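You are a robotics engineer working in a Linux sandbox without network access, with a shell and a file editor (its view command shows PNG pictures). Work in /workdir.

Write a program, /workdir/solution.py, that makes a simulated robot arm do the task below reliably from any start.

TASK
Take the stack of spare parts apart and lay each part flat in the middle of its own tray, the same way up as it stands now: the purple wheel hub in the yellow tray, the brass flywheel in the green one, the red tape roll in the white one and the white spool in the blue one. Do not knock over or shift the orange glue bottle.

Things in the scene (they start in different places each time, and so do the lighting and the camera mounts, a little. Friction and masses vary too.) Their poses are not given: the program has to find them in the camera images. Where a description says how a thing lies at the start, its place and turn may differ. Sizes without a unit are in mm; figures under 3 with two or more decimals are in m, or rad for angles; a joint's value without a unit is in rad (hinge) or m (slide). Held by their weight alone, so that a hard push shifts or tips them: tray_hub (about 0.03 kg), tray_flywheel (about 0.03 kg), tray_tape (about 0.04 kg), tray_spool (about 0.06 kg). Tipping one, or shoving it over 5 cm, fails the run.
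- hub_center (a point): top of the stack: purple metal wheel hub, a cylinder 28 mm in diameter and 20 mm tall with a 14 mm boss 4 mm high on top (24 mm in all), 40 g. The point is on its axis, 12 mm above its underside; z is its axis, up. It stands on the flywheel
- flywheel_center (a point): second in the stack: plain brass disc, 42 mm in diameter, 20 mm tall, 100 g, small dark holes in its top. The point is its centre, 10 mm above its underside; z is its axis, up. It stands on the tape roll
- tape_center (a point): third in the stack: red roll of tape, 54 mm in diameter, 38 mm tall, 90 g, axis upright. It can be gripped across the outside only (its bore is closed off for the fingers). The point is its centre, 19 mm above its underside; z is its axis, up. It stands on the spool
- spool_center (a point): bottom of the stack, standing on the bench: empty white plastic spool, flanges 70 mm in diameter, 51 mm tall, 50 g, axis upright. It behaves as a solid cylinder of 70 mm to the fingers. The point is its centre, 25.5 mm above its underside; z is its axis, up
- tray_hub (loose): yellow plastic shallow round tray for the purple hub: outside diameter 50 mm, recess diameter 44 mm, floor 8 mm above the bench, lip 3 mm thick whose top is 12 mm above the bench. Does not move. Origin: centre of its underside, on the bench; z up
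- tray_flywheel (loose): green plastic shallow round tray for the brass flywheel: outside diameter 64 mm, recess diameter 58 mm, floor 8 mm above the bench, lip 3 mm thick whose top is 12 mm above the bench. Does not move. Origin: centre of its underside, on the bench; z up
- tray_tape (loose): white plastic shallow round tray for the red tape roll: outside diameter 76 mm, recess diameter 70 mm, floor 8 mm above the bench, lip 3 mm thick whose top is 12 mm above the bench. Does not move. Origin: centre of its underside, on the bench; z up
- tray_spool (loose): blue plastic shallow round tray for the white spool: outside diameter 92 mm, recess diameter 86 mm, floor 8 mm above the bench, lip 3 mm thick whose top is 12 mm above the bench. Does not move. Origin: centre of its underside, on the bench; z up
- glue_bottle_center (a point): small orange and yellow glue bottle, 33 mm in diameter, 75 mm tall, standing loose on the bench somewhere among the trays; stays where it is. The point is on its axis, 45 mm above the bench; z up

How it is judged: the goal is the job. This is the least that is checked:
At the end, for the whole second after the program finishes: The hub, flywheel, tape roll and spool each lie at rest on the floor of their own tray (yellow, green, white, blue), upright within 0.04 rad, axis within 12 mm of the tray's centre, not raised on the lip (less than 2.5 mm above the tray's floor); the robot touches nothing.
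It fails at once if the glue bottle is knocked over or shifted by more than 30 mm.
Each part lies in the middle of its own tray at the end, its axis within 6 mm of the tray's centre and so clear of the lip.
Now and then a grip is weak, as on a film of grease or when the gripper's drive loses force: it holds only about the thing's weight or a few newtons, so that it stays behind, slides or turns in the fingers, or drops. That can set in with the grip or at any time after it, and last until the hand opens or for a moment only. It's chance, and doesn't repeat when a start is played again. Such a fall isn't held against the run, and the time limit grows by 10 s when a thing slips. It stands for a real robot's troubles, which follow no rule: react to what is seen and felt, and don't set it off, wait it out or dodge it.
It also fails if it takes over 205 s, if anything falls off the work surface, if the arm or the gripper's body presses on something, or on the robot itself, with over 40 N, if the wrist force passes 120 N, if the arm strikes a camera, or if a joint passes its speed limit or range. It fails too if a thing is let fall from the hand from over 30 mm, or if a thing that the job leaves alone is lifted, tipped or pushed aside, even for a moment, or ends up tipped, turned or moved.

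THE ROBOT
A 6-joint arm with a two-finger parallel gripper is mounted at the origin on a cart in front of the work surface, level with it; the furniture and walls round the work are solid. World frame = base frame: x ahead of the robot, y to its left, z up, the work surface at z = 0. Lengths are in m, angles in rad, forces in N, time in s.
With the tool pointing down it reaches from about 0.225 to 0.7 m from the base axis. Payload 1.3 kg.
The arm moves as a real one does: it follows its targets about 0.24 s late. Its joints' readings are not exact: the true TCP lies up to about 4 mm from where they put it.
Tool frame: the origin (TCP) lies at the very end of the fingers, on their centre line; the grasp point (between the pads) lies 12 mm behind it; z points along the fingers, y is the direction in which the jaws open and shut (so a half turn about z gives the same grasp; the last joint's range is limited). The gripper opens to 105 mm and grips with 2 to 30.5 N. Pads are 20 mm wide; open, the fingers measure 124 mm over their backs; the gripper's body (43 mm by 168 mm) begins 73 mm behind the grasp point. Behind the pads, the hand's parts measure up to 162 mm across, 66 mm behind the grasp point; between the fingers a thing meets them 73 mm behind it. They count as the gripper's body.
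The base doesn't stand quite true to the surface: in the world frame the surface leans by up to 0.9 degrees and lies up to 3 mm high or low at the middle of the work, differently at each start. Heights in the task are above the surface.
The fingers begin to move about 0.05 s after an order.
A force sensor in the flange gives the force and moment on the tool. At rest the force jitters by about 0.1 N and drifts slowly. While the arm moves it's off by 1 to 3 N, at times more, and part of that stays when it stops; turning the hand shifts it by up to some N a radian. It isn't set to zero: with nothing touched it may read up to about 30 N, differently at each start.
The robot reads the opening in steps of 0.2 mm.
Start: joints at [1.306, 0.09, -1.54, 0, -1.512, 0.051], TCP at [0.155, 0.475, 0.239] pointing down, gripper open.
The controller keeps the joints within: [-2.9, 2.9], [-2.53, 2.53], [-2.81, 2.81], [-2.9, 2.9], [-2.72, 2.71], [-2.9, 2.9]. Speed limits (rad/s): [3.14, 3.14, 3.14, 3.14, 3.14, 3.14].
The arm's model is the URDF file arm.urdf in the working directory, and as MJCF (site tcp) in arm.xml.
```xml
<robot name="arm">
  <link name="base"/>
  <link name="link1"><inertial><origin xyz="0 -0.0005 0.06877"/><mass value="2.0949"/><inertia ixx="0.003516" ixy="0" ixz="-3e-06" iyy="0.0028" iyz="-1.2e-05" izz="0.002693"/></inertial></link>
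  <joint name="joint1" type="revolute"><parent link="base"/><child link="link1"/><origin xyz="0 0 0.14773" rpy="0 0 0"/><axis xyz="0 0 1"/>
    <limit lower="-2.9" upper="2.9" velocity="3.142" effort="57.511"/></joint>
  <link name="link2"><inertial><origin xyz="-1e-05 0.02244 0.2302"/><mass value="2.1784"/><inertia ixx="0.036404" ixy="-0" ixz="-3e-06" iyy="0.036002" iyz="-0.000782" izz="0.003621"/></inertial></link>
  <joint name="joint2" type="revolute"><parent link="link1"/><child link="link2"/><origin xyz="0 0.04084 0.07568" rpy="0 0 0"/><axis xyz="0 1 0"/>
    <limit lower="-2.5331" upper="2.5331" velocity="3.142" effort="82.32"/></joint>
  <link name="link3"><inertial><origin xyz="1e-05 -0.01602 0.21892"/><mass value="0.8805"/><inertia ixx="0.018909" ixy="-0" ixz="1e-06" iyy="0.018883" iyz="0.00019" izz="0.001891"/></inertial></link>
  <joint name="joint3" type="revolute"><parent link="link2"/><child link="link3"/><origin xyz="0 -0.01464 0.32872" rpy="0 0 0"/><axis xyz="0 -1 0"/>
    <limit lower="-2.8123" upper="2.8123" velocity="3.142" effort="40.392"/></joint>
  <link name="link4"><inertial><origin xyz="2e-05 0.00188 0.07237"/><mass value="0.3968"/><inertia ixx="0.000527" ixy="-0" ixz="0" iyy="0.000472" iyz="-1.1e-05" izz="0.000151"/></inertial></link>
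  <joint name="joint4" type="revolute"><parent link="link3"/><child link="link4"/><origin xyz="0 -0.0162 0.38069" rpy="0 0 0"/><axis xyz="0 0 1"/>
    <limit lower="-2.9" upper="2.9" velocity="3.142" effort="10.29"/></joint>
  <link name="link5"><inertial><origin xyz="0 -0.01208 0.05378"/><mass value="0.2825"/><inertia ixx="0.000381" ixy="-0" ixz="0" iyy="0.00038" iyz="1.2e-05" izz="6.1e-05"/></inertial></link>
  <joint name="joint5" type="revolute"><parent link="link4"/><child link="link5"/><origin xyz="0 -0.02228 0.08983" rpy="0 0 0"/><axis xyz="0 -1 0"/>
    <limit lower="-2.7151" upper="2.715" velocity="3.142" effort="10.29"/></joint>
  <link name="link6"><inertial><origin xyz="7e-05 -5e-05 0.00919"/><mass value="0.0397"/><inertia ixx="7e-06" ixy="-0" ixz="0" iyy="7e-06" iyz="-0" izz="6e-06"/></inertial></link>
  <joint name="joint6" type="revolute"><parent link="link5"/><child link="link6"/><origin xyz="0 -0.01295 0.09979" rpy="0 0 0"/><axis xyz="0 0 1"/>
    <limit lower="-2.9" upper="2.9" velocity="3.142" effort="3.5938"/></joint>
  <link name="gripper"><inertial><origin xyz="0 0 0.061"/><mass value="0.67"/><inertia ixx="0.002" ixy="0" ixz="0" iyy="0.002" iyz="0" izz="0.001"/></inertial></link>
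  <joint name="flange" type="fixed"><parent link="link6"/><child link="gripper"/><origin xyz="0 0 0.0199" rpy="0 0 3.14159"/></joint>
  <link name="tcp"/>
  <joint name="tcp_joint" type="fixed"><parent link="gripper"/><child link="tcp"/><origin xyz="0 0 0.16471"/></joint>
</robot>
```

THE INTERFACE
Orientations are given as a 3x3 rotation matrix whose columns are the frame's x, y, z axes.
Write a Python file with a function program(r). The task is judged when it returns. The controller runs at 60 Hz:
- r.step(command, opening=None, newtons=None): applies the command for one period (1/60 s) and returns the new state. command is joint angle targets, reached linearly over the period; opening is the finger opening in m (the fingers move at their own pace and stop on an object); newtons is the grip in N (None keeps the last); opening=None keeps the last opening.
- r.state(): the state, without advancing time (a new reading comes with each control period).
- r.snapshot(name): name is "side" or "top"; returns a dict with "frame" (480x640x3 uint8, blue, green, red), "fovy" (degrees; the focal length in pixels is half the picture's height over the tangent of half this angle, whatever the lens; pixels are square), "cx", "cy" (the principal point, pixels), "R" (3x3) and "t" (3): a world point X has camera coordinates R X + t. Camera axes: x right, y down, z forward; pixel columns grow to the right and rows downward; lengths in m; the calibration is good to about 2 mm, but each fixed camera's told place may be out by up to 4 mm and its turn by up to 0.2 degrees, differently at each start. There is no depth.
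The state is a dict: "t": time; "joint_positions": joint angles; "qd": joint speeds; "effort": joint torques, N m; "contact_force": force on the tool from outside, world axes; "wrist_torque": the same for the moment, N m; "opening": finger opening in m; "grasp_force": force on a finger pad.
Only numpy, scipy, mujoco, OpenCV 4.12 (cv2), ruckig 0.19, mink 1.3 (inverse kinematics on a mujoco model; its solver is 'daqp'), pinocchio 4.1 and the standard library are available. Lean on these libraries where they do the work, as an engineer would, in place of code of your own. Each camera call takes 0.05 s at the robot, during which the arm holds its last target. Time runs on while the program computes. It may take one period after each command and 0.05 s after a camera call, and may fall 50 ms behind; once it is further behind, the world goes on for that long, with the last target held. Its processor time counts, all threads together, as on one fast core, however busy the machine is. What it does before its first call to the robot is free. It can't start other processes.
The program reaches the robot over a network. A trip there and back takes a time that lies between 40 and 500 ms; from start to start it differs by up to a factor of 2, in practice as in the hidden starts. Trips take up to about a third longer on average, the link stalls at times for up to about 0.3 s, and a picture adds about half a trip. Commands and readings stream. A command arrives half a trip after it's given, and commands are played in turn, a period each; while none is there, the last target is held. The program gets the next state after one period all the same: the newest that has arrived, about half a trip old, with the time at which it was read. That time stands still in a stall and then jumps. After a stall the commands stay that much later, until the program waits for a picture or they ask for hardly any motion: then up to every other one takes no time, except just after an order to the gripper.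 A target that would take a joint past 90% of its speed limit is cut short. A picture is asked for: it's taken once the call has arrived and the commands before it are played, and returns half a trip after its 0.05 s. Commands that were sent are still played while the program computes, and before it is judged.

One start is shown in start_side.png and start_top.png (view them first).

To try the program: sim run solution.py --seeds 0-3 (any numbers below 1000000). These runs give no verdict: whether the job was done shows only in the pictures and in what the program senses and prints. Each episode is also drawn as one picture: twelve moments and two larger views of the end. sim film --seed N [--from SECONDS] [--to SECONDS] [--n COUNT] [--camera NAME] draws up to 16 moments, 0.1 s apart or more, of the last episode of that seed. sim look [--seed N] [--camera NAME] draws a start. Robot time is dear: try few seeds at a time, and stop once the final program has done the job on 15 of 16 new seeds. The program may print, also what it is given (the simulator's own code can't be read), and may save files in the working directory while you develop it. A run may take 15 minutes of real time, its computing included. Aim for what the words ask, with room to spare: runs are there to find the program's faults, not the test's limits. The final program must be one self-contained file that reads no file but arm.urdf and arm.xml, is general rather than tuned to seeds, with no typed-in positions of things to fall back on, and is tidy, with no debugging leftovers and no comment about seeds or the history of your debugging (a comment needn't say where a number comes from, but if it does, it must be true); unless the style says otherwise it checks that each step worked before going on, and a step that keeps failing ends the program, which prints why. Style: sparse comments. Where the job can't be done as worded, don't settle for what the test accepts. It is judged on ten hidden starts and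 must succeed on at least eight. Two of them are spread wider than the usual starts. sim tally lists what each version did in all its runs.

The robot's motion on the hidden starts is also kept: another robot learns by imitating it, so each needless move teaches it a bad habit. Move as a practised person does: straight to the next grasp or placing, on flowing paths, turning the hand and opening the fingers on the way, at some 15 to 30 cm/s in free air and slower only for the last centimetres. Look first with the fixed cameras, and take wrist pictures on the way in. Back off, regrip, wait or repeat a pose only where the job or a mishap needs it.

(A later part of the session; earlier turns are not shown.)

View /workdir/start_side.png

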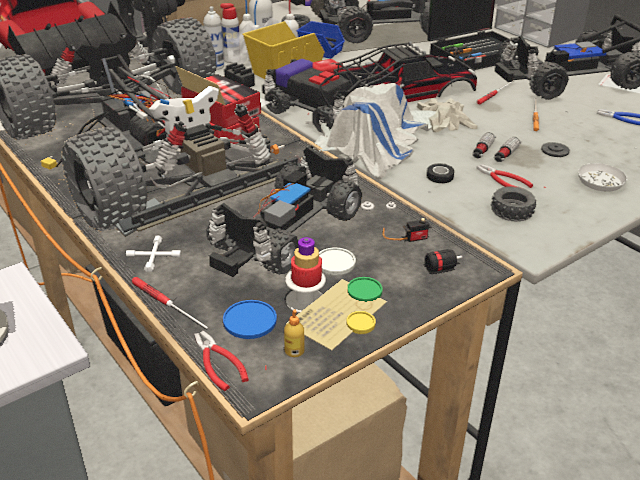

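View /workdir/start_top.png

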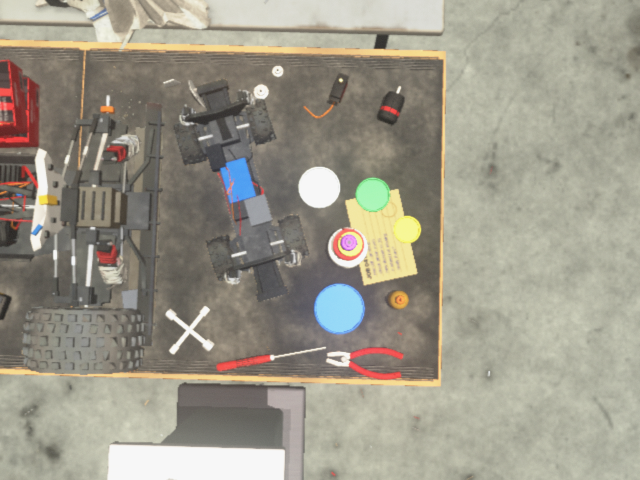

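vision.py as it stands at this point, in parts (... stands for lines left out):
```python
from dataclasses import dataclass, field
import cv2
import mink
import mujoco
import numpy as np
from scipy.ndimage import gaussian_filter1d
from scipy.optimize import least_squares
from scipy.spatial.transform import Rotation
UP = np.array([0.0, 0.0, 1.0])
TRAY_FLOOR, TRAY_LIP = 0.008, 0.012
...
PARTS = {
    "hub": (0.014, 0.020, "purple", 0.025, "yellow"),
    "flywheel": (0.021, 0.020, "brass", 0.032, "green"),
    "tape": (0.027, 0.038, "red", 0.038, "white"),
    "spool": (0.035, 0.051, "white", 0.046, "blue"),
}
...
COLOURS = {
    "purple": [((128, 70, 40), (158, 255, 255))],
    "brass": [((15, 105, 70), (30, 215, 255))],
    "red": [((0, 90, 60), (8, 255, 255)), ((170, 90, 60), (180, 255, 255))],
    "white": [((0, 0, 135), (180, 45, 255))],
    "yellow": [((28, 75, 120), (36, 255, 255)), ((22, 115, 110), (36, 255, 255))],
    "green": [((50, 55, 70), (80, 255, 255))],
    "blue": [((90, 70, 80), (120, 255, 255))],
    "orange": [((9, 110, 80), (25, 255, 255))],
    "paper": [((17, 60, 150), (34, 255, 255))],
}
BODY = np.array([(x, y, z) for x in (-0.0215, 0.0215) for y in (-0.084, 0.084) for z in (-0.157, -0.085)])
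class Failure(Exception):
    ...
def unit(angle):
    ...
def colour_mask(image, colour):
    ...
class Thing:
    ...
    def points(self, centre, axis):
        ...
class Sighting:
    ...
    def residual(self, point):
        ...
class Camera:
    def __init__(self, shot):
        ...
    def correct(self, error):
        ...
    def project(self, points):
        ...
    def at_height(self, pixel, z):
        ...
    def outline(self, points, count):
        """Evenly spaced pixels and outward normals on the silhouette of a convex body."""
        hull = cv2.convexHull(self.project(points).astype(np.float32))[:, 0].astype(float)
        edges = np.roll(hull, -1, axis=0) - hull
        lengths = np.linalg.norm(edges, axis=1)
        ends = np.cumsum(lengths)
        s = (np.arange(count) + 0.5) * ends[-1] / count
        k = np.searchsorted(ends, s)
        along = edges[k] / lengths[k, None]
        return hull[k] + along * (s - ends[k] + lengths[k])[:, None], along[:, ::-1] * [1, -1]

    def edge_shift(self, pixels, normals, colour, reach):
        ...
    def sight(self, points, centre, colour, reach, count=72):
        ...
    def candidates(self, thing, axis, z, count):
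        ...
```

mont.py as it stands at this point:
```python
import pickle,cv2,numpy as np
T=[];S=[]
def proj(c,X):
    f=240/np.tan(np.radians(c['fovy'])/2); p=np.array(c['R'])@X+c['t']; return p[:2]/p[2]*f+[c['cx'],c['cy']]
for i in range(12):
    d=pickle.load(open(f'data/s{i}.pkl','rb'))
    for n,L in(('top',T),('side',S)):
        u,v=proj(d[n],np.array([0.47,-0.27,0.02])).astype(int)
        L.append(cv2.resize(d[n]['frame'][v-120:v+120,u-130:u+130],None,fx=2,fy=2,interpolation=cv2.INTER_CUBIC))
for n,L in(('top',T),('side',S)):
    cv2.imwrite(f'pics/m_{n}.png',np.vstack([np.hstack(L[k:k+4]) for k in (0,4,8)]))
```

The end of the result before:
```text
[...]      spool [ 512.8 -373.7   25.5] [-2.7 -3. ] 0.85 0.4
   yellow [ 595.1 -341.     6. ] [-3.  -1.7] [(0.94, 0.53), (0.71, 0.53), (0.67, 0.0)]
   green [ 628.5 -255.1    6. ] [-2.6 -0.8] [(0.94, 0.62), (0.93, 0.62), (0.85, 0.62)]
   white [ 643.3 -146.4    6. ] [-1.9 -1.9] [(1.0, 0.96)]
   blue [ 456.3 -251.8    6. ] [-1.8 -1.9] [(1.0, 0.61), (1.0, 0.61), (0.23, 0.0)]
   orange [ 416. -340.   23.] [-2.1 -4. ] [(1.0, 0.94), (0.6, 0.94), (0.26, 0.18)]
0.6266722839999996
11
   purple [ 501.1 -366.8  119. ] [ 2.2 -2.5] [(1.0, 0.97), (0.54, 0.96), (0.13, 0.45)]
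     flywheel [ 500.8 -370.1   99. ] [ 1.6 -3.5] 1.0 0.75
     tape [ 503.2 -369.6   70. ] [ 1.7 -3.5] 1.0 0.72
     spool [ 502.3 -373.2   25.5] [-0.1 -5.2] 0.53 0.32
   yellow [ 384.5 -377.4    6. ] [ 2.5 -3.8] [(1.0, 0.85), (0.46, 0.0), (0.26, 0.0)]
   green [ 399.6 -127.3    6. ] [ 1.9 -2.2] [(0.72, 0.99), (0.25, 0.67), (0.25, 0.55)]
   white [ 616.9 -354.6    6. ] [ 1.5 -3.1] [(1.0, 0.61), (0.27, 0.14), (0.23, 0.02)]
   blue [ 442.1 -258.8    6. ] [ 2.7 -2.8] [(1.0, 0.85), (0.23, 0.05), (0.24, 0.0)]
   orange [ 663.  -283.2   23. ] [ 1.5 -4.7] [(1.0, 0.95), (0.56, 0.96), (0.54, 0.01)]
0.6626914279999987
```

```bash
cd /workdir; cat > solution.py <<'E'
"""Take the stack of spare parts apart and stand each part in the middle of its own tray."""
from collections import Counter, deque
from dataclasses import dataclass, field

import cv2
import mink
import mujoco
import numpy as np
from scipy.ndimage import gaussian_filter1d
from scipy.optimize import least_squares

cv2.setNumThreads(1)

DT = 1 / 60
UP = np.array([0.0, 0.0, 1.0])
TRAY_FLOOR, TRAY_LIP, LIP_WIDTH = 0.008, 0.012, 0.003
CENTRED = 0.004
CLEAR_HEIGHT = 0.115
GRIP_FORCE = 15.0
SPEED, ACCELERATION, CREEP = 0.28, 0.7, 0.012
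SERVO_LEAD = 0.12
JOINT_SPEED = 2.4
TRIES = 6

# Boxes in OpenCV's hue, saturation and value.
COLOURS = {
    "purple": [((128, 70, 40), (158, 255, 255))],
    "brass": [((15, 100, 70), (29, 215, 255))],
    "red": [((0, 90, 60), (8, 255, 255)), ((170, 90, 60), (180, 255, 255))],
    "white": [((0, 0, 135), (180, 45, 255))],
    "yellow": [((28, 75, 120), (36, 255, 255)), ((22, 115, 110), (36, 255, 255))],
    "green": [((50, 55, 70), (80, 255, 255))],
    "blue": [((90, 70, 80), (120, 255, 255))],
    "orange": [((9, 110, 80), (25, 255, 255))],
    "paper": [((17, 60, 150), (34, 255, 255))],
    "grey": [((0, 0, 125), (180, 60, 255))],
}


class Failure(Exception):
    pass


def unit(angle):
    return np.array([np.cos(angle), np.sin(angle), 0.0])


def azimuth(vector):
    return np.arctan2(vector[1], vector[0])


def apart(a, b):
    return np.linalg.norm((a - b)[..., :2], axis=-1)


def grid(*axes):
    return np.stack(np.meshgrid(*axes), -1).reshape(-1, len(axes))


def colour_mask(image, colour):
    hsv = cv2.cvtColor(image, cv2.COLOR_BGR2HSV)
    return np.any([cv2.inRange(hsv, low, high) for low, high in COLOURS[colour]], axis=0)


def rotation(pose):
    """A pose is x, y, z of the TCP, the heading of the jaw axis, and the lean from straight down about that axis."""
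    jaws = unit(pose[3])
    fingers = -np.cos(pose[4]) * UP + np.sin(pose[4]) * unit(pose[3] + np.pi / 2)
    return np.column_stack([np.cross(jaws, fingers), jaws, fingers])


BODY = grid([-0.0215, 0.0215], [-0.084, 0.084], [-0.157, -0.085])


def hand_points(opening):
    across = opening / 2 + np.array([0.0, 0.0095])
    fingers = grid([-0.01, 0.0, 0.01], [*across, *-across], [0.0, -0.025, -0.05])
    return np.vstack([fingers, grid([-0.0215, 0.0, 0.0215], np.linspace(-0.084, 0.084, 15), [-0.078, -0.12])])


@dataclass(eq=False)
class Thing:
    """A cylinder. `tip` is the radius and height of a narrower piece on top of it."""
    name: str
    colour: str
    radius: float
    height: float
    tip: tuple = (0.0, 0.0)
    grip: float = 0.0  # height of the fingertips above the underside
    tray: "Thing" = None
    solid: float = 1.0  # share of the cylinder's outline that shows from the side
    centre: np.ndarray = None
    axis: np.ndarray = field(default_factory=UP.copy)

    @property
    def lying(self):
        return abs(self.axis[2]) < 0.5

    @property
    def footprint(self):
        return np.hypot(self.radius, self.height / 2) if self.lying else self.radius

    @property
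    def top(self):
        return self.centre[2] + (self.radius if self.lying else self.height / 2 + self.tip[1])

    def rest_height(self, axis):
        return self.radius if abs(axis[2]) < 0.5 else self.height / 2 + self.tip[1] * (axis[2] < 0)

    def points(self, centre, axis):
        u = np.cross(axis, UP if abs(axis[2]) < 0.5 else unit(0))
        u /= np.linalg.norm(u)
        angles = np.linspace(0, 2 * np.pi, 48, endpoint=False)[:, None]
        ring = np.cos(angles) * u + np.sin(angles) * np.cross(axis, u)
        half = self.height / 2
        rims = (self.radius, -half), (self.radius, half), (self.tip[0], half + self.tip[1])
        return np.vstack([centre + radius * ring + along * axis for radius, along in rims])


@dataclass
class Sighting:
    camera: "Camera"
    pixel: np.ndarray
    weight: np.ndarray
    score: float

    def residual(self, point):
        return self.weight @ (self.camera.project(point) - self.pixel)


class Camera:
    def __init__(self, r, name):
        self.r, self.name = r, name
        shot = self.shoot()
        self.told = np.array(shot["R"]), -np.array(shot["R"]).T @ shot["t"]
        self.focal = self.frame.shape[0] / 2 / np.tan(np.radians(shot["fovy"]) / 2)
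        self.middle = np.array([shot["cx"], shot["cy"]])
        self.correct(np.zeros(6))

    def shoot(self):
        shot = self.r.snapshot(self.name)
        self.frame = shot["frame"]
        return shot

    def correct(self, error):
        self.R = cv2.Rodrigues(error[:3])[0] @ self.told[0]
        self.origin = self.told[1] + error[3:]

    def project(self, points):
        p = (points - self.origin) @ self.R.T
        return p[..., :2] / p[..., 2:] * self.focal + self.middle

    def at_height(self, pixel, z):
        ray = np.append((pixel - self.middle) / self.focal, 1.0) @ self.R
        return self.origin + ray * (z - self.origin[2]) / ray[2]

    def outline(self, points, count):
        """Evenly spaced pixels and outward normals on the silhouette of a convex body."""
        hull = cv2.convexHull(self.project(points).astype(np.float32))[:, 0].astype(float)
        edges = np.roll(hull, -1, axis=0) - hull
        lengths = np.linalg.norm(edges, axis=1)
        ends = np.cumsum(lengths)
        s = (np.arange(count) + 0.5) * ends[-1] / count
        k = np.searchsorted(ends, s)
        along = edges[k] / lengths[k, None]
        return hull[k] + along * (s - ends[k] + lengths[k])[:, None], along[:, ::-1] * [1, -1]

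    def edge_shift(self, pixels, normals, colour, reach):
        """The shift that lays an outline on the edge of a patch of this colour, the normals that agree, a score."""
        s = np.arange(-reach - 3, reach + 3.1, 0.5)
        at = (pixels[:, None] + normals[:, None] * s[:, None]).astype(np.float32)
        strip = cv2.remap(self.frame, at, None, cv2.INTER_LINEAR)
        own = colour_mask(strip, colour)
        strip = strip.astype(np.float32)
        contrast = np.linalg.norm(strip[:, 4:-2] - strip[:, 2:-4], axis=2)
        gate = own[:, :-6] * (1 - 0.65 * own[:, 6:])
        s = s[3:-3]
        votes = gaussian_filter1d(gate * np.tanh(contrast / 35), 1.0, axis=1)
        shifts = grid(*[np.arange(-reach, reach + 0.1, 0.5)] * 2)
        shifts = shifts[np.linalg.norm(shifts, axis=1) <= reach]
        columns = np.rint((shifts @ normals.T - s[0]) * 2).astype(int)
        shift = shifts[votes[np.arange(len(pixels)), columns].sum(axis=1).argmax()]
        for _ in range(2):
            expected = normals @ shift
            near = (abs(s - expected[:, None]) < 1.6) * contrast ** 2
            found = (near @ s) / (near.sum(axis=1) + 1e-6)
            good = (abs(found - expected) < 0.8) & ((near * (gate > 0)).max(axis=1) > 12 ** 2)
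            n = normals[good]
            shift = shift + np.linalg.solve(n.T @ n + np.eye(2), n.T @ (found - expected)[good])
        return shift, n, np.mean((gate * (near > 0)).max(axis=1) * good)

    def sight(self, points, centre, colour, reach, count=72):
        pixels, normals = self.outline(points, count)
        first, _, _ = self.edge_shift(pixels, normals, colour, reach)
        second, n, score = self.edge_shift(pixels + first, normals, colour, 1.5)
        values, vectors = np.linalg.eigh(n.T @ n / count)
        weight = 5 * np.sqrt(np.maximum(values - 0.02, 0))[:, None] * vectors.T
        return Sighting(self, self.project(centre) + first + second, weight, score)

    def candidates(self, thing, axis, z, count):
        """Places in reach that look like the thing from above, with its centre at height z."""
        rise = thing.height / 2 * abs(axis[2])
        below = np.append(self.origin[:2], z)
        pixels, normals = self.outline(thing.points(below, axis), 28)
        pixels -= self.project(below)
        size = int(np.linalg.norm(pixels, axis=1).max()) + 3
        own = colour_mask(self.frame, thing.colour)
        share = cv2.blur(own.astype(np.float32), (2 * size - 5, 2 * size - 5))
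        v, u = np.nonzero(share[size:-size, size:-size] > 0.3)
        centres = np.column_stack([u, v]) + size
        rays = np.column_stack([(centres - self.middle) / self.focal, np.ones(len(u))]) @ self.R
        places = self.origin + rays * (z + rise - self.origin[2]) / rays[:, 2:] - rise * UP
        keep = abs(np.hypot(places[:, 0], places[:, 1]) - 0.5) < 0.3
        places, stride = places[keep], [1, self.frame.shape[1]]
        index = centres[keep] @ stride
        colours, own = self.frame.reshape(-1, 3).astype(np.int16), own.ravel()
        total = np.zeros(len(index))
        for pixel, normal in zip(pixels, normals):
            inner, outer = np.rint([pixel - 1.7 * normal, pixel + 1.7 * normal]).astype(int) @ stride
            contrast = abs(colours.take(index + inner, 0) - colours.take(index + outer, 0)) @ np.ones(3)
            total += np.minimum(contrast, 50) * own[index + inner]
        found = []
        while len(found) < count and total.any():
            found.append(places[total.argmax()])
            total[apart(places, found[-1]) < 1.5 * thing.radius] = 0
        return found


class Scene:
    """Where the things are, in the frame of the arm's own joint readings."""

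    def __init__(self, r):
        def tray(colour, radius):
            return Thing(colour + " tray", colour, radius, TRAY_LIP)

        self.parts = [
            Thing("hub", "purple", 0.014, 0.020, (0.007, 0.004), grip=0.008, tray=tray("yellow", 0.025)),
            Thing("flywheel", "brass", 0.021, 0.020, grip=0.008, tray=tray("green", 0.032)),
            Thing("tape roll", "red", 0.027, 0.038, grip=0.011, tray=tray("white", 0.038)),
            Thing("spool", "white", 0.035, 0.051, grip=0.016, tray=tray("blue", 0.046), solid=0.6),
        ]
        self.trays = [part.tray for part in self.parts]
        self.bottle = Thing("glue bottle", "orange", 0.0165, 0.046, (0.002, 0.029))
        self.things = [*self.parts, *self.trays, self.bottle]
        self.cameras = self.top, self.side = Camera(r, "top"), Camera(r, "side")
        self.plane = np.zeros(3)
        self.levels = [thing.height / 2 + sum(below.height for below in self.parts[i + 1:])
                       for i, thing in enumerate(self.things)]
        self.sightings = [self.discover(thing, z) for thing, z in zip(self.things, self.levels)]
        self.survey()
        self.clutter = self.map_clutter()

    def surface(self, point):
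        return self.plane[0] + (point[..., :2] - self.pivot) @ self.plane[1:]

    def discover(self, thing, z):
        hub = self.parts[0]
        if thing in self.parts[1:]:
            places = [np.append(hub.centre[:2], z)]
        else:
            places = [place for place in self.top.candidates(thing, UP, z, 3)
                      if thing is hub or apart(place, hub.centre) > 0.04]
        best = 0.45
        for place in places:
            above = self.top.sight(thing.points(place, UP), place, thing.colour, 6)
            place = self.top.at_height(above.pixel, z)
            beside = self.side.sight(thing.points(place, UP), place, thing.colour, 9)
            score = above.score + 0.5 * beside.score
            if score > best:
                best, thing.centre, seen = score, place, [s for s in (above, beside) if s.score > 0.3]
        if thing.centre is None:
            raise Failure(f"the {thing.name} is not to be seen")
        return seen

    def survey(self, hand=()):
        """Fit the cameras' errors, the surface and the things' places to the first pictures and those of the hand."""
        start = np.array([thing.centre[:2] for thing in self.things])
        self.pivot = start.mean(axis=0)
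        spread = np.concatenate([np.repeat([0.002, 0.003] * 2, 3), [0.003, 0.01, 0.01]])

        def residuals(x):
            errors = x[:15] * spread
            self.top.correct(errors[:6])
            self.side.correct(errors[6:12])
            self.plane = errors[12:]
            xy = start + 0.003 * x[15:].reshape(-1, 2)
            out = [x[:15], 0.1 * x[15:]] + [sighting.residual(point) for sighting, point in hand]
            for thing, centre, seen in zip(self.things, np.column_stack([xy, self.surface(xy) + self.levels]),
                                           self.sightings):
                thing.centre = centre
                out += [sighting.residual(centre) for sighting in seen]
            return np.concatenate(out)

        residuals(least_squares(residuals, np.zeros(15 + start.size), loss="soft_l1", f_scale=2, ftol=1e-3).x)

    def calibrate(self, position, R):
        """Tie the cameras to the arm by the outline of the gripper's body."""
        corners = position + BODY @ R.T
        middle = corners.mean(axis=0)
        seen = [camera.sight(corners, middle, "grey", 8, count=160) for camera in self.cameras]
        seen = [sighting for sighting in seen if sighting.score > 0.2]
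        self.survey([(sighting, middle) for sighting in seen])
        return len(seen) == 2

    def map_clutter(self):
        """How much fine detail that belongs to none of the known things lies round each pixel of the top view."""
        frame = self.top.frame
        grey = np.log(cv2.cvtColor(frame, cv2.COLOR_BGR2GRAY).astype(np.float32) + 5)
        detail = abs(cv2.GaussianBlur(grey, (0, 0), 0.8) - cv2.GaussianBlur(grey, (0, 0), 2)) > 0.06
        known = colour_mask(frame, "paper").astype(np.uint8)
        for thing in self.things:
            pixels, _ = self.top.outline(thing.points(thing.centre, UP), 24)
            cv2.fillConvexPoly(known, np.rint(pixels).astype(np.int32), 1)
        detail &= cv2.dilate(known, cv2.getStructuringElement(cv2.MORPH_ELLIPSE, (13, 13))) == 0
        return np.minimum(8 * cv2.GaussianBlur(detail.astype(np.float32), (0, 0), 6), 1)

    def clutter_at(self, points):
        u, v = np.rint(self.top.project(points)).astype(int).T
        return self.clutter[v.clip(0, self.clutter.shape[0] - 1), u.clip(0, self.clutter.shape[1] - 1)]

    def measure(self, thing, guess, axis, cameras, slack, reach=6):
        """The thing's centre near a guess whose height is good to `slack`, and a score for each camera."""
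        points = thing.points(guess, axis)
        seen = [camera.sight(points, guess, thing.colour, reach) for camera in cameras]
        scores = np.array([s.score / (thing.solid if s.camera is self.side or abs(axis[2]) < 0.5 else 1)
                           for s in seen]).clip(0, 1)
        used = [s for s, score in zip(seen, scores) if score > 0.6 * scores.max()]

        def residuals(shift):
            return np.concatenate([shift / [0.02, 0.02, slack], *(s.residual(guess + shift) for s in used)])

        return guess + least_squares(residuals, np.zeros(3), x_scale=0.001, method="lm").x, scores

    def refresh(self, thing, cameras, enough=0.6):
        centre, scores = self.measure(thing, thing.centre, thing.axis, cameras, 0.0003)
        if scores.max() >= enough:
            thing.centre = np.append(centre[:2], thing.centre[2])
        return scores.max() >= enough

    def support(self, part, point):
        """The height of what the part would rest on at this point."""
        height = self.surface(point)
        for thing in self.things:
            if thing is not part and apart(point, thing.centre) < thing.footprint and not self.covers(thing, part):
                height = max(height, thing.top - (TRAY_LIP - TRAY_FLOOR) * (thing in self.trays))
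        return height

    def covers(self, upper, lower):
        return (upper in self.parts[:self.parts.index(lower)] and upper.centre[2] > lower.top - 0.004
                and apart(upper.centre, lower.centre) < lower.footprint)

    def search(self, part):
        """Look everywhere for a part, standing or lying. Says whether both cameras saw it."""
        def tried(place, axis):
            pixel = self.top.project(place)
            for _ in range(2):
                place = self.top.at_height(pixel, self.support(part, place) + part.rest_height(axis))
            centre, scores = self.measure(part, place, axis, self.cameras, 0.004, reach=8)
            return scores @ [0.6, 0.4], centre, axis

        fits = [tried(place, axis) for axis in [UP, *map(unit, np.arange(6) * np.pi / 6)]
                for place in self.top.candidates(part, axis, self.plane[0] + part.rest_height(axis), 3)]
        fits.append(tried(part.centre, UP))
        score, centre, axis = max(fits, key=lambda fit: fit[0] + 0.05 * fit[2][2])
        if axis[2] == 0:
            headings = azimuth(axis) + np.add.outer([0, np.pi], np.linspace(-0.3, 0.3, 9)).ravel()
            score, centre, axis = max((tried(centre, unit(a)) for a in headings), key=lambda fit: fit[0])
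        if score > 0.5:
            part.centre, part.axis = centre, axis
        return score > 0.5

    def home(self, part, axis):
        return part.tray.centre + (TRAY_FLOOR - TRAY_LIP / 2 + part.rest_height(axis)) * UP

    def done(self, part):
        error = part.centre - self.home(part, UP)
        return part.axis[2] > 0.5 and np.hypot(*error[:2]) < CENTRED and error[2] < 0.006

    def next_part(self):
        def in_the_way(other, part):
            on_top = other.centre[2] > part.top - 0.004 and apart(other.centre, part.centre) < part.footprint
            in_tray = apart(other.centre, part.tray.centre) < other.footprint + part.radius
            return 2 * on_top + in_tray

        left = [part for part in self.parts if not self.done(part)]
        return min(left, default=None,
                   key=lambda part: sum(in_the_way(other, part) for other in self.parts if other is not part))

    def risk(self, pose, opening, part):
        """A cost for the hand's nearness to anything but the part; 100 or more if it would touch."""
        points = pose[:3] + hand_points(opening) @ rotation(pose).T
        gaps = np.array([np.maximum(apart(points, thing.centre) - thing.footprint, points[:, 2] - thing.top).min()
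                         for thing in self.things if thing is not part])
        low = points[:, 2] < CLEAR_HEIGHT
        return (100 * np.sum(gaps < 0.001) + 4 * np.sum(np.maximum(1 - gaps / 0.018, 0) ** 2)
                + 10 * np.mean(self.clutter_at(points) * low))


METRIC = np.array([1, 1, 1, 0.17, 0.3])


def line(start, goal):
    return np.linspace(start, goal, int(np.linalg.norm((goal - start) * METRIC) / 0.001) + 3)


def arc(start, goal, height, leave, enter, bend=0.06):
    """Straight up by `leave`, over at `height` on rounded corners while turning, and straight down by `enter`."""
    span = apart(goal, start)
    ahead = (goal - start) * [1, 1, 0, 0, 0] * min(bend, span / 2) / max(span, 1e-6)
    t = np.linspace(0, 1, 60)[:, None]

    def corner(end, straight, reach):
        apex, foot = end.copy(), end.copy()
        apex[2] = max(height, end[2] + straight)
        foot[2] = max(end[2] + straight, apex[2] - bend)
        return foot, (1 - t) ** 2 * foot + 2 * t * (1 - t) * apex + t ** 2 * (apex + reach)

    rise_end, rising = corner(start, leave, ahead)
    fall_start, falling = corner(goal, enter, -ahead)
    middle = np.vstack([rising, line(rising[-1], falling[-1]), falling[::-1]])
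    s = np.append(0, np.cumsum(np.linalg.norm(np.diff(middle[:, :3], axis=0), axis=1)))
    s = s / s[-1] if s[-1] > 1e-3 else np.linspace(0, 1, len(s))
    middle[:, 3:] = start[3:] + (s * s * (3 - 2 * s))[:, None] * (goal - start)[3:]
    return np.vstack([line(start, rise_end), middle, line(fall_start, goal)])


def timed(path, creep=0.0):
    """One pose a period along a path: slower in bends and at both ends, and creeping over the last `creep` metres."""
    s = np.append(0, np.cumsum(np.linalg.norm(np.diff(path, axis=0) * METRIC, axis=1)))
    if s[-1] < 1e-5:
        return path[-1:]
    even, ds = np.linspace(0, s[-1], int(s[-1] / 0.001) + 4, retstep=True)
    path = np.column_stack([np.interp(even, s, column) for column in path.T])
    bend = np.linalg.norm(np.gradient(np.gradient(path * METRIC, ds, axis=0), ds, axis=0), axis=1)
    v = np.minimum(SPEED, np.sqrt(ACCELERATION / (gaussian_filter1d(bend, 3) + 1e-6)))
    left = s[-1] - even - creep
    v = np.minimum(v, np.where(left < 0, CREEP, 0.035 + 3.5 * left))
    v[0] = v[-1] = 0
    gain = 2 * ACCELERATION * even
    v = np.sqrt(np.minimum(np.minimum.accumulate(v ** 2 - gain) + gain,
                           np.minimum.accumulate((v ** 2 + gain)[::-1])[::-1] - gain).clip(0))
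    t = np.append(0, np.cumsum(2 * ds / (v[1:] + v[:-1])))
    ticks = np.arange(-4 * DT, t[-1] + 6 * DT, DT)
    return gaussian_filter1d(np.column_stack([np.interp(ticks, t, column) for column in path.T]), 2.5, axis=0,
                             mode="nearest")


class Arm:
    def __init__(self, r):
        model = mujoco.MjModel.from_xml_path("arm.xml")
        self.limits = model.jnt_range[:, 1]
        self.model = mink.Configuration(model)
        self.task = mink.FrameTask("tcp", "site", position_cost=1.0, orientation_cost=0.3)
        self.r, self.state = r, r.state()
        self.q = self.sent = np.array(self.state["joint_positions"])
        position, R = self.measured()
        self.pose = np.array([*position, azimuth(R[:, 1]), 0.0])
        self.opening = None
        self.forces = deque([self.state["contact_force"][2]] * 30, maxlen=30)

    def forward(self, q):
        self.model.update(q)
        frame = self.model.get_transform_frame_to_world("tcp", "site").as_matrix()
        return frame[:3, 3], frame[:3, :3]

    def measured(self):
        return self.forward(self.state["joint_positions"])

    def solve(self, q, pose, iterations):
        self.model.update(q)
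        self.task.set_target(mink.SE3.from_rotation_and_translation(mink.SO3.from_matrix(rotation(pose)), pose[:3]))
        for _ in range(iterations):
            self.model.integrate_inplace(mink.solve_ik(self.model, [self.task], 1.0, "daqp", 1e-7, limits=[]), 1.0)
        return self.model.q.copy()

    def reaches(self, *poses):
        """Whether the joints can follow through these poses, clear of their limits and of singularities."""
        q = self.q
        for start, goal in zip([self.pose, *poses], poses):
            for pose in np.linspace(start, goal, 6)[1:]:
                q = self.solve(q, pose, 3)
                if (np.any(abs(q) > self.limits - 0.15) or max(q[2], q[4]) > -0.3
                        or np.linalg.norm(self.forward(q)[0] - pose[:3]) > 0.002):
                    return False
        return True

    def step(self, pose):
        """Command a pose, a little ahead to offset the servos' lag, over as many periods as the joints need."""
        q = self.solve(self.q, pose, 2)
        periods = int(abs(q - self.q).max() / (JOINT_SPEED * DT)) + 1
        rate = (q - self.q) / periods
        for k in range(1, periods + 1):
            target = self.q + rate * (k + SERVO_LEAD / DT)
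            self.sent = self.sent + (target - self.sent).clip(-JOINT_SPEED * DT, JOINT_SPEED * DT)
            self.state = self.r.step(self.sent, self.opening, GRIP_FORCE)
            self.forces.append(self.state["contact_force"][2])
        self.q, self.pose = q, pose

    def push(self):
        """The recent rise in upward force on the hand."""
        forces = list(self.forces)
        return np.mean(forces[-3:]) - np.median(forces[:18])

    def hold(self, seconds, until=lambda: False):
        for _ in range(round(seconds / DT)):
            if until():
                return True
            self.step(self.pose)
        return False

    def arrived(self, within=0.0006):
        return np.linalg.norm(self.measured()[0] - self.pose[:3]) < within

    def follow(self, poses, stop=lambda: False, guard=8.0, opening=None):
        """Returns "touch" on meeting something on the way down, "stop" once `stop` holds, or None at the end."""
        top = max(pose[2] for pose in poses)
        for i, pose in enumerate(poses):
            if opening is not None and pose[2] > top - 0.02:
                self.opening = opening
            self.step(pose)
            if pose[2] < top - 0.001 and pose[2] <= poses[max(i - 1, 0)][2] and self.push() > guard:
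                self.give_way()
                return "touch"
            if stop():
                for index in i + np.cumsum(np.linspace(1, 0, 20)):
                    low = min(int(index), len(poses) - 1)
                    self.step(poses[low] + index % 1 * (poses[min(low + 1, len(poses) - 1)] - poses[low]))
                return "stop"
        return None

    def give_way(self):
        """Take the target back to where the hand is, so that it stops pressing."""
        start, goal = self.pose, self.pose.copy()
        goal[2] = self.measured()[0][2]
        for share in (1 - np.cos(np.linspace(0, np.pi, 10)[1:])) / 2:
            self.step(start + share * (goal - start))
        self.hold(3 * DT)


def raised(pose, by):
    return pose + [0, 0, by, 0, 0]


class Job:
    def __init__(self, r):
        self.arm = Arm(r)
        self.scene = Scene(r)

    def run(self):
        scene, tries = self.scene, Counter()
        self.approach()
        while part := scene.next_part() or self.inspect():
            tries[part] += 1
            if tries[part] > TRIES:
                raise Failure(f"the {part.name} is not in its tray after {TRIES} tries")
            mishap = self.transfer(part)
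            if mishap:
                print(f"{part.name}: {mishap}")
                self.find_again(part)
        print("Done. Off centre: " + ", ".join(
            f"{part.name} {1000 * apart(part.centre, part.tray.centre):.1f} mm" for part in scene.parts))

    def look(self):
        self.arm.hold(1.5, self.arm.arrived)
        for camera in self.scene.cameras:
            camera.shoot()

    def approach(self):
        """Come in over the stack and calibrate there, with the hand turned so that both cameras see its body."""
        arm, hub = self.arm, self.scene.parts[0]
        for turn, height in (-0.7, 0.018), (-1.4, 0.04), (0.0, 0.06):
            goal = np.array([*hub.centre[:2], hub.top + height, azimuth(hub.centre) + turn, 0.0])
            path = arc(arm.pose, goal, arm.pose[2], 0.0, 0.0, bend=0.15)
            arm.opening = 2 * hub.radius + 0.022
            arm.follow(timed(path), guard=15.0)
            self.look()
            if self.scene.calibrate(*arm.measured()):
                return
        raise Failure("the cameras cannot make out the hand")

    def travel_height(self, goal, part, hang=0.0):
        """A TCP height that clears the clutter and the things along the way."""
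        way = np.linspace(self.arm.pose[:3], goal[:3], 20)
        tops = [thing.top + 0.02 for thing in self.scene.things
                if thing is not part and apart(way, thing.centre).min() < thing.footprint + 0.07]
        return max([self.scene.plane[0] + CLEAR_HEIGHT, *tops]) + hang

    def headings(self):
        return self.arm.pose[3] + np.radians(np.arange(-180, 181, 10))

    def grasps(self, part):
        """Candidate (cost, pose, turn): `turn` is how far the hand's lean changes before it sets the part down."""
        if part.axis[2] > 0.5:
            for lift in 0.0, 0.006:
                tip = part.centre + (part.grip + lift - part.height / 2) * UP
                for heading in self.headings():
                    yield 500 * lift, np.array([*tip, heading, 0.0]), 0.0
            return
        leans = np.radians([45, 35, 55])
        if part.lying:
            across = azimuth(part.axis) + np.pi / 2
            across += np.pi * round((self.arm.pose[3] - across) / np.pi)
            for heading in across + np.pi * np.arange(-1, 2):
                sign = -np.sign(unit(heading + np.pi / 2) @ part.axis)
                for i, lean in enumerate(leans):
                    yield 0.3 * i, self.leaning_grasp(part, heading, sign * lean), -sign * np.pi / 2
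                yield 30.0, self.leaning_grasp(part, heading, 0.0), 0.0
        else:
            for heading in self.headings()[::2]:
                for sign in 1, -1:
                    yield 0.0, self.leaning_grasp(part, heading, sign * leans[0]), -sign * np.pi / 2

    def leaning_grasp(self, part, heading, lean):
        pose = np.array([0, 0, 0, heading, lean])
        depth = np.clip(min(part.radius, part.height / 2) - 0.009, 0.0, 0.012)
        pose[:3] = part.centre + depth * rotation(pose)[:, 2] + 0.002 * UP
        return pose

    def placings(self, part, grasp, turn):
        """Candidate (cost, pose) that put the part, held as at `grasp`, in the middle of its tray."""
        R = rotation(grasp)
        offset, axis = R.T @ (part.centre - grasp[:3]) * [1, 0, 1], R.T @ part.axis
        for heading in grasp[3] + np.radians(np.arange(-180, 181, 10)):
            pose = np.array([0, 0, 0, heading, grasp[4] + turn])
            R = rotation(pose)
            end = R @ axis
            pose[:3] = self.scene.home(part, end) - R @ offset
            cost = self.scene.risk(pose, 2 * part.radius + 0.016, part) + 0.5 * abs(heading - grasp[3])
            if end[2] < 0.5:
                # Left lying, it should point across the arm, where the hand can lean either way.
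                cost += 10 * abs(end @ unit(azimuth(pose)))
            else:
                cost += 0.5 * (R[:, 1] @ unit(azimuth(pose[:3] - self.scene.side.origin))) ** 2
            yield cost, pose

    def plan(self, part):
        arm, opening = self.arm, 2 * part.radius + 0.022
        options = [(cost + self.scene.risk(pose, opening, part) + 0.5 * abs(pose[3] - arm.pose[3]), pose, turn)
                   for cost, pose, turn in self.grasps(part)]
        for cost, grasp, turn in sorted(options, key=lambda option: option[0]):
            if cost < 100 and arm.reaches(grasp):
                for cost, placing in sorted(self.placings(part, grasp, turn), key=lambda option: option[0]):
                    if cost < 100 and arm.reaches(grasp, placing):
                        return grasp, placing
        raise Failure(f"the hand has no room to move the {part.name}")

    def transfer(self, part):
        """Move a part to its tray. Returns what went wrong, if anything."""
        grasp, placing = self.plan(part)
        mishap = self.pick(part, grasp)
        if mishap:
            return mishap
        # The part is centred between the jaws, but keeps any offset along the pads.
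        position, R = self.arm.measured()
        placing[:3] += rotation(placing) @ (R.T @ (position - grasp[:3]) * [1, 0, 1])
        return self.place(part, placing, rotation(placing) @ rotation(grasp).T @ part.axis)

    def pick(self, part, grasp):
        arm, width = self.arm, 2 * part.radius
        enter = part.top + 0.006 - grasp[2]
        if apart(arm.pose, grasp) < 0.012 and np.abs(arm.pose - grasp)[3:].max() < 0.6 and not grasp[4]:
            enter = np.clip(arm.pose[2] - grasp[2], 0.0, enter)
            path = arc(arm.pose, grasp, 0.0, 0.0, enter)
        else:
            leave = max([0.0] + [other.top + 0.004 - arm.pose[2] for other in self.scene.parts
                                 if apart(other.centre, arm.pose[:3]) < 0.03])
            height = max(self.travel_height(grasp, None), part.top + 0.03)
            path = arc(arm.pose, grasp, height, leave, enter)
        if arm.follow(timed(path), opening=width + 0.022):
            return "the hand met something on the way in"
        arm.hold(0.1)
        arm.opening = 0.0
        arm.hold(1.5, lambda: arm.state["grasp_force"] > 0.7 * GRIP_FORCE or arm.state["opening"] < 0.002)
        if abs(arm.state["opening"] - width) > 0.004:
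            self.release(part)
            return f"the fingers closed to {1000 * arm.state['opening']:.0f} mm"
        return None

    def place(self, part, placing, axis):
        arm, scene = self.arm, self.scene

        def empty():
            return arm.state["opening"] < 0.003

        hang = placing[2] - scene.home(part, axis)[2] + part.rest_height(axis) + 0.015 * bool(placing[4])
        height = max(self.travel_height(placing, part, hang), arm.pose[2] + 0.025)
        if apart(arm.pose, placing) < 0.02 and not placing[4] and not arm.pose[4]:
            height = max(arm.pose[2], placing[2]) + 0.015
        pressed = raised(placing, -0.0025)
        event = arm.follow(timed(arc(arm.pose, pressed, height, 0.008, 0.012), creep=0.005), stop=empty)
        if event == "touch" and arm.pose[2] > placing[2] + 0.004:
            arm.hold(0.5)
            event = arm.follow(timed(line(arm.pose, pressed), creep=1.0), stop=empty, guard=3.0)
        elif not event:
            arm.hold(0.5, lambda: arm.push() > 1.5 or arm.arrived(0.001) or empty())
        if empty():
            return "it slipped out of the fingers"
        if arm.measured()[0][2] > placing[2] + 0.025:
            raise Failure(f"the way down to the {part.tray.name} is blocked")
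        slipped = abs(arm.state["opening"] - 2 * part.radius) > 0.003 or arm.measured()[0][2] > placing[2] + 0.004
        self.release(part)
        part.centre, part.axis = scene.home(part, axis), np.round(axis, 6)
        if slipped or placing[4] or part.lying:
            return "checking how it came to rest"
        scene.side.shoot()
        for other in scene.parts:
            if other is part or other is scene.next_part():
                scene.refresh(other, [scene.side])
        return None

    def release(self, part):
        arm = self.arm
        arm.opening = min(max(2 * part.radius, arm.state["opening"]) + 0.016, 0.105)
        arm.give_way()
        if not arm.hold(1.5, lambda: arm.state["opening"] > arm.opening - 0.008):
            raise Failure("the fingers do not open")

    def rise(self):
        arm = self.arm
        height = max(self.travel_height(arm.pose, None), arm.pose[2])
        arm.follow(timed(line(arm.pose, raised(arm.pose, height - arm.pose[2]))))

    def stand_back(self):
        """Draw the arm in towards its base, out of the cameras' way."""
        arm = self.arm
        goal = np.array([*0.26 * unit(azimuth(arm.pose))[:2], 0.2, arm.pose[3], 0.0])
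        arm.follow(timed(arc(arm.pose, goal, goal[2], max(CLEAR_HEIGHT - arm.pose[2], 0.0), 0.0)))
        self.look()

    def find_again(self, *lost):
        scene = self.scene
        self.stand_back()
        for thing in [*scene.trays, scene.bottle]:
            scene.refresh(thing, scene.cameras)
        for part in scene.parts[::-1]:
            if part in lost or not scene.refresh(part, scene.cameras):
                if not scene.search(part) and part in lost:
                    raise Failure(f"the {part.name} cannot be found")

    def inspect(self):
        """Lift the hand clear and check every part. Returns one that is not in place, if any."""
        scene = self.scene
        self.rise()
        self.look()
        unseen = [part for part in scene.parts if not scene.refresh(part, scene.cameras)]
        if unseen:
            self.find_again(*unseen)
        return scene.next_part()


def program(r):
    try:
        Job(r).run()
    except Failure as failure:
        print(f"Stopped: {failure}.")
E
cat > harness.py <<'E'

# ---- dev harness
import pickle, time as _time
class Rec:
    def __init__(s,r): s.r=r; s.log=[]; s.pics=[]
    def state(s): return s.r.state()
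    def step(s,q,o=None,n=None):
        st=s.r.step(q,o,n); s.log.append((np.array(q),o,st)); return st
    def snapshot(s,n):
        p=s.r.snapshot(n); s.pics.append((n,p,s.r.state(),len(s.log))); return p
np.set_printoptions(precision=1,suppress=True,linewidth=200)
_m=Scene.measure
def _measure(self,thing,guess,axis,cameras,slack,reach=6):
    c,sc=_m(self,thing,guess,axis,cameras,slack,reach)
    if reach==6: print(f"  t={cameras[0].r.state()['t']:.1f} {thing.name} shift",(c-guess)*1e3,np.round(sc*100))
    return c,sc
Scene.measure=_measure
_c=Scene.calibrate
def _cal(self,p,R):
    b=self.parts[0].centre.copy(); corners = p + BODY @ R.T; mid=corners.mean(0)
    S=[c.sight(corners,mid,'grey',8,160) for c in self.cameras]
    ok=_c(self,p,R); print('  calib',[round(s.score,2) for s in S],[s.pixel-s.camera.project(mid) for s in S],'hub moved',(self.parts[0].centre-b)*1e3,'plane',self.plane*1e3); return ok
Scene.calibrate=_cal
def extra(job): pass
def program(r):
    rec=Rec(r); job=None
    try:
        job=Job(rec); extra(job); job.run(); print('  finished at',r.state()['t'])
        job.stand_back(); sc=job.scene; out=[]
        for p in sc.parts:
            a=_m(sc,p,p.centre,UP,[sc.top],1e-5); b=_m(sc,p.tray,p.tray.centre,UP,[sc.top],1e-5); out.append((a[0]-b[0])[:2]*1e3)
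        print('  top-view error',*out)
    except Failure as f: print('Stopped:',f)
    finally:
        name=f'data/run_{_time.time_ns()%10**9}.pkl'; print('  ',name); pickle.dump((rec.log,rec.pics),open(name,'wb'))
E
cat > off.py <<'E'
import pickle,time,numpy as np
from solution import *
np.set_printoptions(precision=1,suppress=True,linewidth=200)
class R:
    def __init__(s,d): s.d=d
    def snapshot(s,n): return s.d[n]
    def state(s): return s.d['s']
for i in range(12):
    d=pickle.load(open(f'data/s{i}.pkl','rb')); t=time.process_time(); j=Job(R(d)); t1=time.process_time()
    hub=j.scene.parts[0]; g=np.array([*hub.centre[:2],.15,azimuth(hub.centre)-.7,0]); P=timed(arc(j.arm.pose,g,j.arm.pose[2],0,0,.15)); t2=time.process_time()
    for p in P: j.arm.q=j.arm.solve(j.arm.q,p,2)
    j.arm.pose=g; t3=time.process_time(); o=[]
    for part in j.scene.parts:
        a,b=j.plan(part); o+=[a[3],b[3],j.scene.risk(b,2*part.radius+.016,part)]; part.centre=j.scene.home(part,UP); j.arm.pose=b; j.arm.q=j.arm.solve(j.arm.q,b,10)
    print(i,np.round([t1-t,t2-t1,(t3-t2)/len(P),(time.process_time()-t3)/4],4)*1e3,len(P)/60,np.array(o),j.scene.plane*1e3)
E
python off.py
```

```text
0 [560.4   0.8   0.2  33.4] 3.6166666666666667 [-1.2 -1.2  2.5 -1.2 -1.2  2.4 -1.2 -1.   1.5 -1.2 -1.2  0.5] [-0.6 -5.3 -1.4]
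1 [144.1   0.8   0.2  33.4] 4.2 [-1.4 -1.   2.5 -1.  -1.   2.5 -1.  -1.   1.5 -1.6 -0.9  0.4] [ -0.9 -19.6   1.1]
2 [518.9   0.9   0.2  33.3] 4.283333333333333 [-1.2 -0.5  2.6 -0.5 -0.9  2.6 -0.7 -0.7  1.5 -0.7 -0.9  0.8] [-0.1  2.5  6.2]
3 [517.    0.7   0.2  33.4] 4.15 [-1.4 -1.1  2.7 -1.1 -0.9  2.4 -0.9 -0.9  1.5 -0.9 -0.9  0.4] [-1.5 10.8  5.4]
4 [523.1   0.9   0.2  33.2] 4.233333333333333 [-1.4 -1.1  2.5 -1.1 -0.9  2.4 -0.9 -0.9  1.5 -0.9 -1.1  0.7] [ 0.2 -7.3  0.1]
5 [513.3   0.8   0.2  33.4] 3.6333333333333333 [-1.2 -1.2  2.4 -1.2 -1.   2.6 -1.  -1.   1.5 -1.2 -1.2  0.4] [-0.4  5.5  8.2]
6 [516.5   0.8   0.2  34. ] 3.966666666666667 [-1.1 -1.1  3.6 -1.1 -1.1  2.4 -1.1 -1.1  1.5 -1.1 -1.   0.5] [ 0.8 -6.3 13.8]
7 [488.    0.7   0.2  34.5] 4.133333333333334 [-1.4 -1.4  2.4 -1.4 -1.4  2.5 -1.4 -0.7  1.5 -0.7 -0.7  0.8] [-1.1  4.9  8.2]
8 [443.7   0.6   0.3  33.2] 3.933333333333333 [-1.2 -1.2  2.5 -1.2 -1.2  2.5 -1.2 -1.2  1.5 -0.5 -0.5  0.4] [-2.2 -6.1 -2.3]
9 [502.5   0.8   0.2  33.3] 4.266666666666667 [-1.4 -1.4  3.4 -1.4 -1.   2.5 -1.  -1.   1.5 -1.5 -1.5  0.7] [-1.8 -0.4 -3.4]
10 [469.8   0.7   0.2  33.6] 4.25 [-1.3 -1.3  2.4 -1.3 -1.3  2.4 -1.3 -1.3  3.  -1.3 -1.1  0.5] [-0.  -9.4  5. ]
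11 [505.7   0.8   0.2  33.2] 4.233333333333333 [-1.3 -1.3  2.7 -1.3 -1.2  2.5 -1.2 -1.   1.5 -1.  -1.   0.4] [ 0.1  6.8 -4.1]
```

```bash
cd /workdir; cat solution.py harness.py > dev.py; time sim run dev.py --seeds 0-3
```

```text
seed 0: ran (46.94 s, 0.35 s of it while the program computed)
  peaks (forces smoothed over 0.04 s; joint_speed as a share of its limit): {'wrist_N': 13.35, 'joint_speed': 0.34}
  printed:
      calib [np.float64(0.54), np.float64(0.75)] [array([ 0.3, -0.2]), array([-0.2, -0.1])] hub moved [-1.6 -2.9 -2.7] plane [-3.2 -6.5 -3.4]
      t=10.5 hub shift [-1.1  9.1  0. ] [88.]
      t=14.1 hub shift [-1.7 -0.9 -0. ] [81.]
      t=14.1 flywheel shift [0. 0. 0.] [0.]
      t=19.8 flywheel shift [-5.   3.6 -0. ] [96.]
      t=23.3 flywheel shift [-1.3 -0.7 -0. ] [94.]
      t=23.3 tape roll shift [-0.2  0.2  0. ] [99.]
      t=29.6 tape roll shift [-4.9  7.5  0. ] [100.]
      t=32.9 tape roll shift [2.5 2.7 0. ] [85.]
      t=32.9 spool shift [-0.   0.3  0. ] [100.]
      t=39.2 spool shift [0.6 1.  0. ] [100.]
      t=41.5 hub shift [-0.7  3.1 -0.1] [100.  90.]
      t=41.5 flywheel shift [-0.5  2.5 -0.3] [100. 100.]
      t=41.5 tape roll shift [-2.3 -1.1  0.3] [96. 83.]
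      t=41.5 spool shift [ 0.4 -0.3 -0. ] [ 53. 100.]
    Done. Off centre: hub 3.3 mm, flywheel 2.6 mm, tape roll 1.6 mm, spool 1.2 mm
      finished at 41.525
      top-view error [ 1.8 -9.1] [ 5.5 -2.8] [  9.3 -12.8] [1.7 0.9]
       data/run_160808849.pkl
seed 1: ran (53.34 s, 0.72 s of it while the program computed)
  peaks (forces smoothed over 0.04 s; joint_speed as a share of its limit): {'wrist_N': 18.08, 'joint_speed': 0.39}
  printed:
      calib [np.float64(0.36), np.float64(0.83)] [array([ 2.2, -0.6]), array([-0.4, -0.2])] hub moved [-0.3 -1.9 -4.3] plane [ -5.4 -21.9  -0.1]
      t=11.7 hub shift [-1.8  5.5  0. ] [100.]
    hub: the fingers closed to 53 mm
      t=16.8 yellow tray shift [-4.2  8.   0.1] [100.  69.]
      t=16.8 green tray shift [ 0. -0. -0.] [100.  82.]
      t=16.8 white tray shift [0.2 0.3 0.1] [100.  78.]
      t=16.8 blue tray shift [ 0.  -0.  -0.2] [100.  61.]
      t=16.8 glue bottle shift [ 0.  -0.   0.1] [93. 92.]
      t=16.8 spool shift [-0.1  0.   0.1] [65. 97.]
      t=16.8 tape roll shift [ 0.  -0.1  0. ] [96. 76.]
      t=16.8 flywheel shift [-0.3 -0.4  0.1] [100. 100.]
    flywheel: checking how it came to rest
      t=27.6 yellow tray shift [-0.1 -0.   0.1] [100.  74.]
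      t=27.6 green tray shift [-4.3  7.8  0.2] [100.  68.]
      t=27.6 white tray shift [0.1 0.1 0.2] [100.  82.]
      t=27.6 blue tray shift [ 0.  -0.  -0.1] [100.  64.]
      t=27.6 glue bottle shift [0.  0.  0.1] [94. 92.]
      t=27.6 spool shift [-0.   0.   0.1] [66. 93.]
      t=27.6 tape roll shift [-0.1 -0.  -0.1] [ 99. 100.]
      t=27.8 hub shift [ 0.  0. -0.] [100. 100.]
      t=34.4 tape roll shift [-3.3  8.   0. ] [94.]
      t=38.1 tape roll shift [2.5 6.5 0. ] [83.]
      t=41.7 tape roll shift [0.6 5.4 0. ] [89.]
      t=45.0 tape roll shift [1.4 4.6 0. ] [88.]
      t=48.6 tape roll shift [0.2 5.1 0. ] [82.]
      t=51.8 tape roll shift [2.1 3.6 0. ] [72.]
    Stopped: the tape roll is not in its tray after 6 tries
       data/run_140841927.pkl
seed 2: ran (37.27 s, 0.57 s of it while the program computed)
  peaks (forces smoothed over 0.04 s; joint_speed as a share of its limit): {'wrist_N': 9.26, 'joint_speed': 0.37}
  printed:
      calib [np.float64(0.44), np.float64(0.58)] [array([ 0.8, -0.7]), array([-0.6, -0.2])] hub moved [-7.3 -8.4 -3.1] plane [-2.8 -1.9  5.4]
      t=11.5 hub shift [0.3 0.4 0. ] [100.]
      t=11.5 flywheel shift [-0.8 -0.5 -0. ] [97.]
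      t=17.3 flywheel shift [-0.9 -0.1 -0. ] [100.]
      t=17.3 tape roll shift [-0.4 -0.2 -0. ] [100.]
      t=23.4 tape roll shift [-1.4  0.6 -0. ] [96.]
      t=23.4 spool shift [-1.1  0.  -0. ] [80.]
      t=30.1 spool shift [-0.5  0.5  0. ] [100.]
      t=32.5 hub shift [-0.9  0.9 -0. ] [100.  99.]
      t=32.5 flywheel shift [ 0.2  0.7 -0.1] [100. 100.]
      t=32.5 tape roll shift [ 0.3  0.7 -0.1] [100.  94.]
      t=32.5 spool shift [ 0.2 -0.1 -0. ] [ 53. 100.]
    Done. Off centre: hub 1.4 mm, flywheel 0.9 mm, tape roll 1.7 mm, spool 0.5 mm
      finished at 32.5417
      top-view error [-1.7  2.3] [-0.7  0.6] [-1.   1.4] [-0.3  1.1]
       data/run_321035570.pkl
seed 3: ran (35.87 s, 0.35 s of it while the program computed)
  peaks (forces smoothed over 0.04 s; joint_speed as a share of its limit): {'wrist_N': 16.76, 'joint_speed': 0.3}
  printed:
      calib [np.float64(0.43), np.float64(0.78)] [array([ 0.3, -0.1]), array([-0.2, -0.2])] hub moved [ 0.5  1.7 -7.1] plane [-8.8  8.4  3.7]
      t=10.9 hub shift [ 5.1 -4.4 -0. ] [71.]
      t=13.8 hub shift [-0.6 -4.5 -0. ] [89.]
      t=16.7 hub shift [ 3.9 -3.  -0. ] [61.]
      t=19.6 hub shift [ 4.3 -7.4 -0. ] [65.]
    hub: the fingers closed to 49 mm
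      t=24.1 yellow tray shift [  8.1 -11.4  -0. ] [12. 24.]
      t=24.1 green tray shift [ 0.3 -0.1  0. ] [100.  44.]
      t=24.1 white tray shift [0.1 0.1 0. ] [100.  79.]
      t=24.1 blue tray shift [ 0.   0.1 -0. ] [100.  75.]
      t=24.1 glue bottle shift [0.1 0.1 0.1] [100.  95.]
      t=24.1 spool shift [-0.2 -0.   0.2] [94. 92.]
      t=24.1 tape roll shift [ 0.1 -0.1 -0. ] [86. 71.]
      t=24.1 flywheel shift [-0.1 -0.1  0. ] [100. 100.]
      t=27.9 hub shift [  6.4 -13.9  -0. ] [56.]
      t=27.9 flywheel shift [0.1 0.3 0. ] [100.]
    Stopped: the fingers do not open
       data/run_494836116.pkl
seed 0 drawn, picture: /workdir/pics/film_18_0.png
seed 1 drawn, picture: /workdir/pics/film_18_1.png
seed 2 drawn, picture: /workdir/pics/film_18_2.png
seed 3 drawn, picture: /workdir/pics/film_18_3.png
4 run

real	1m8.965s
user	0m0.034s
sys	0m0.011s
```

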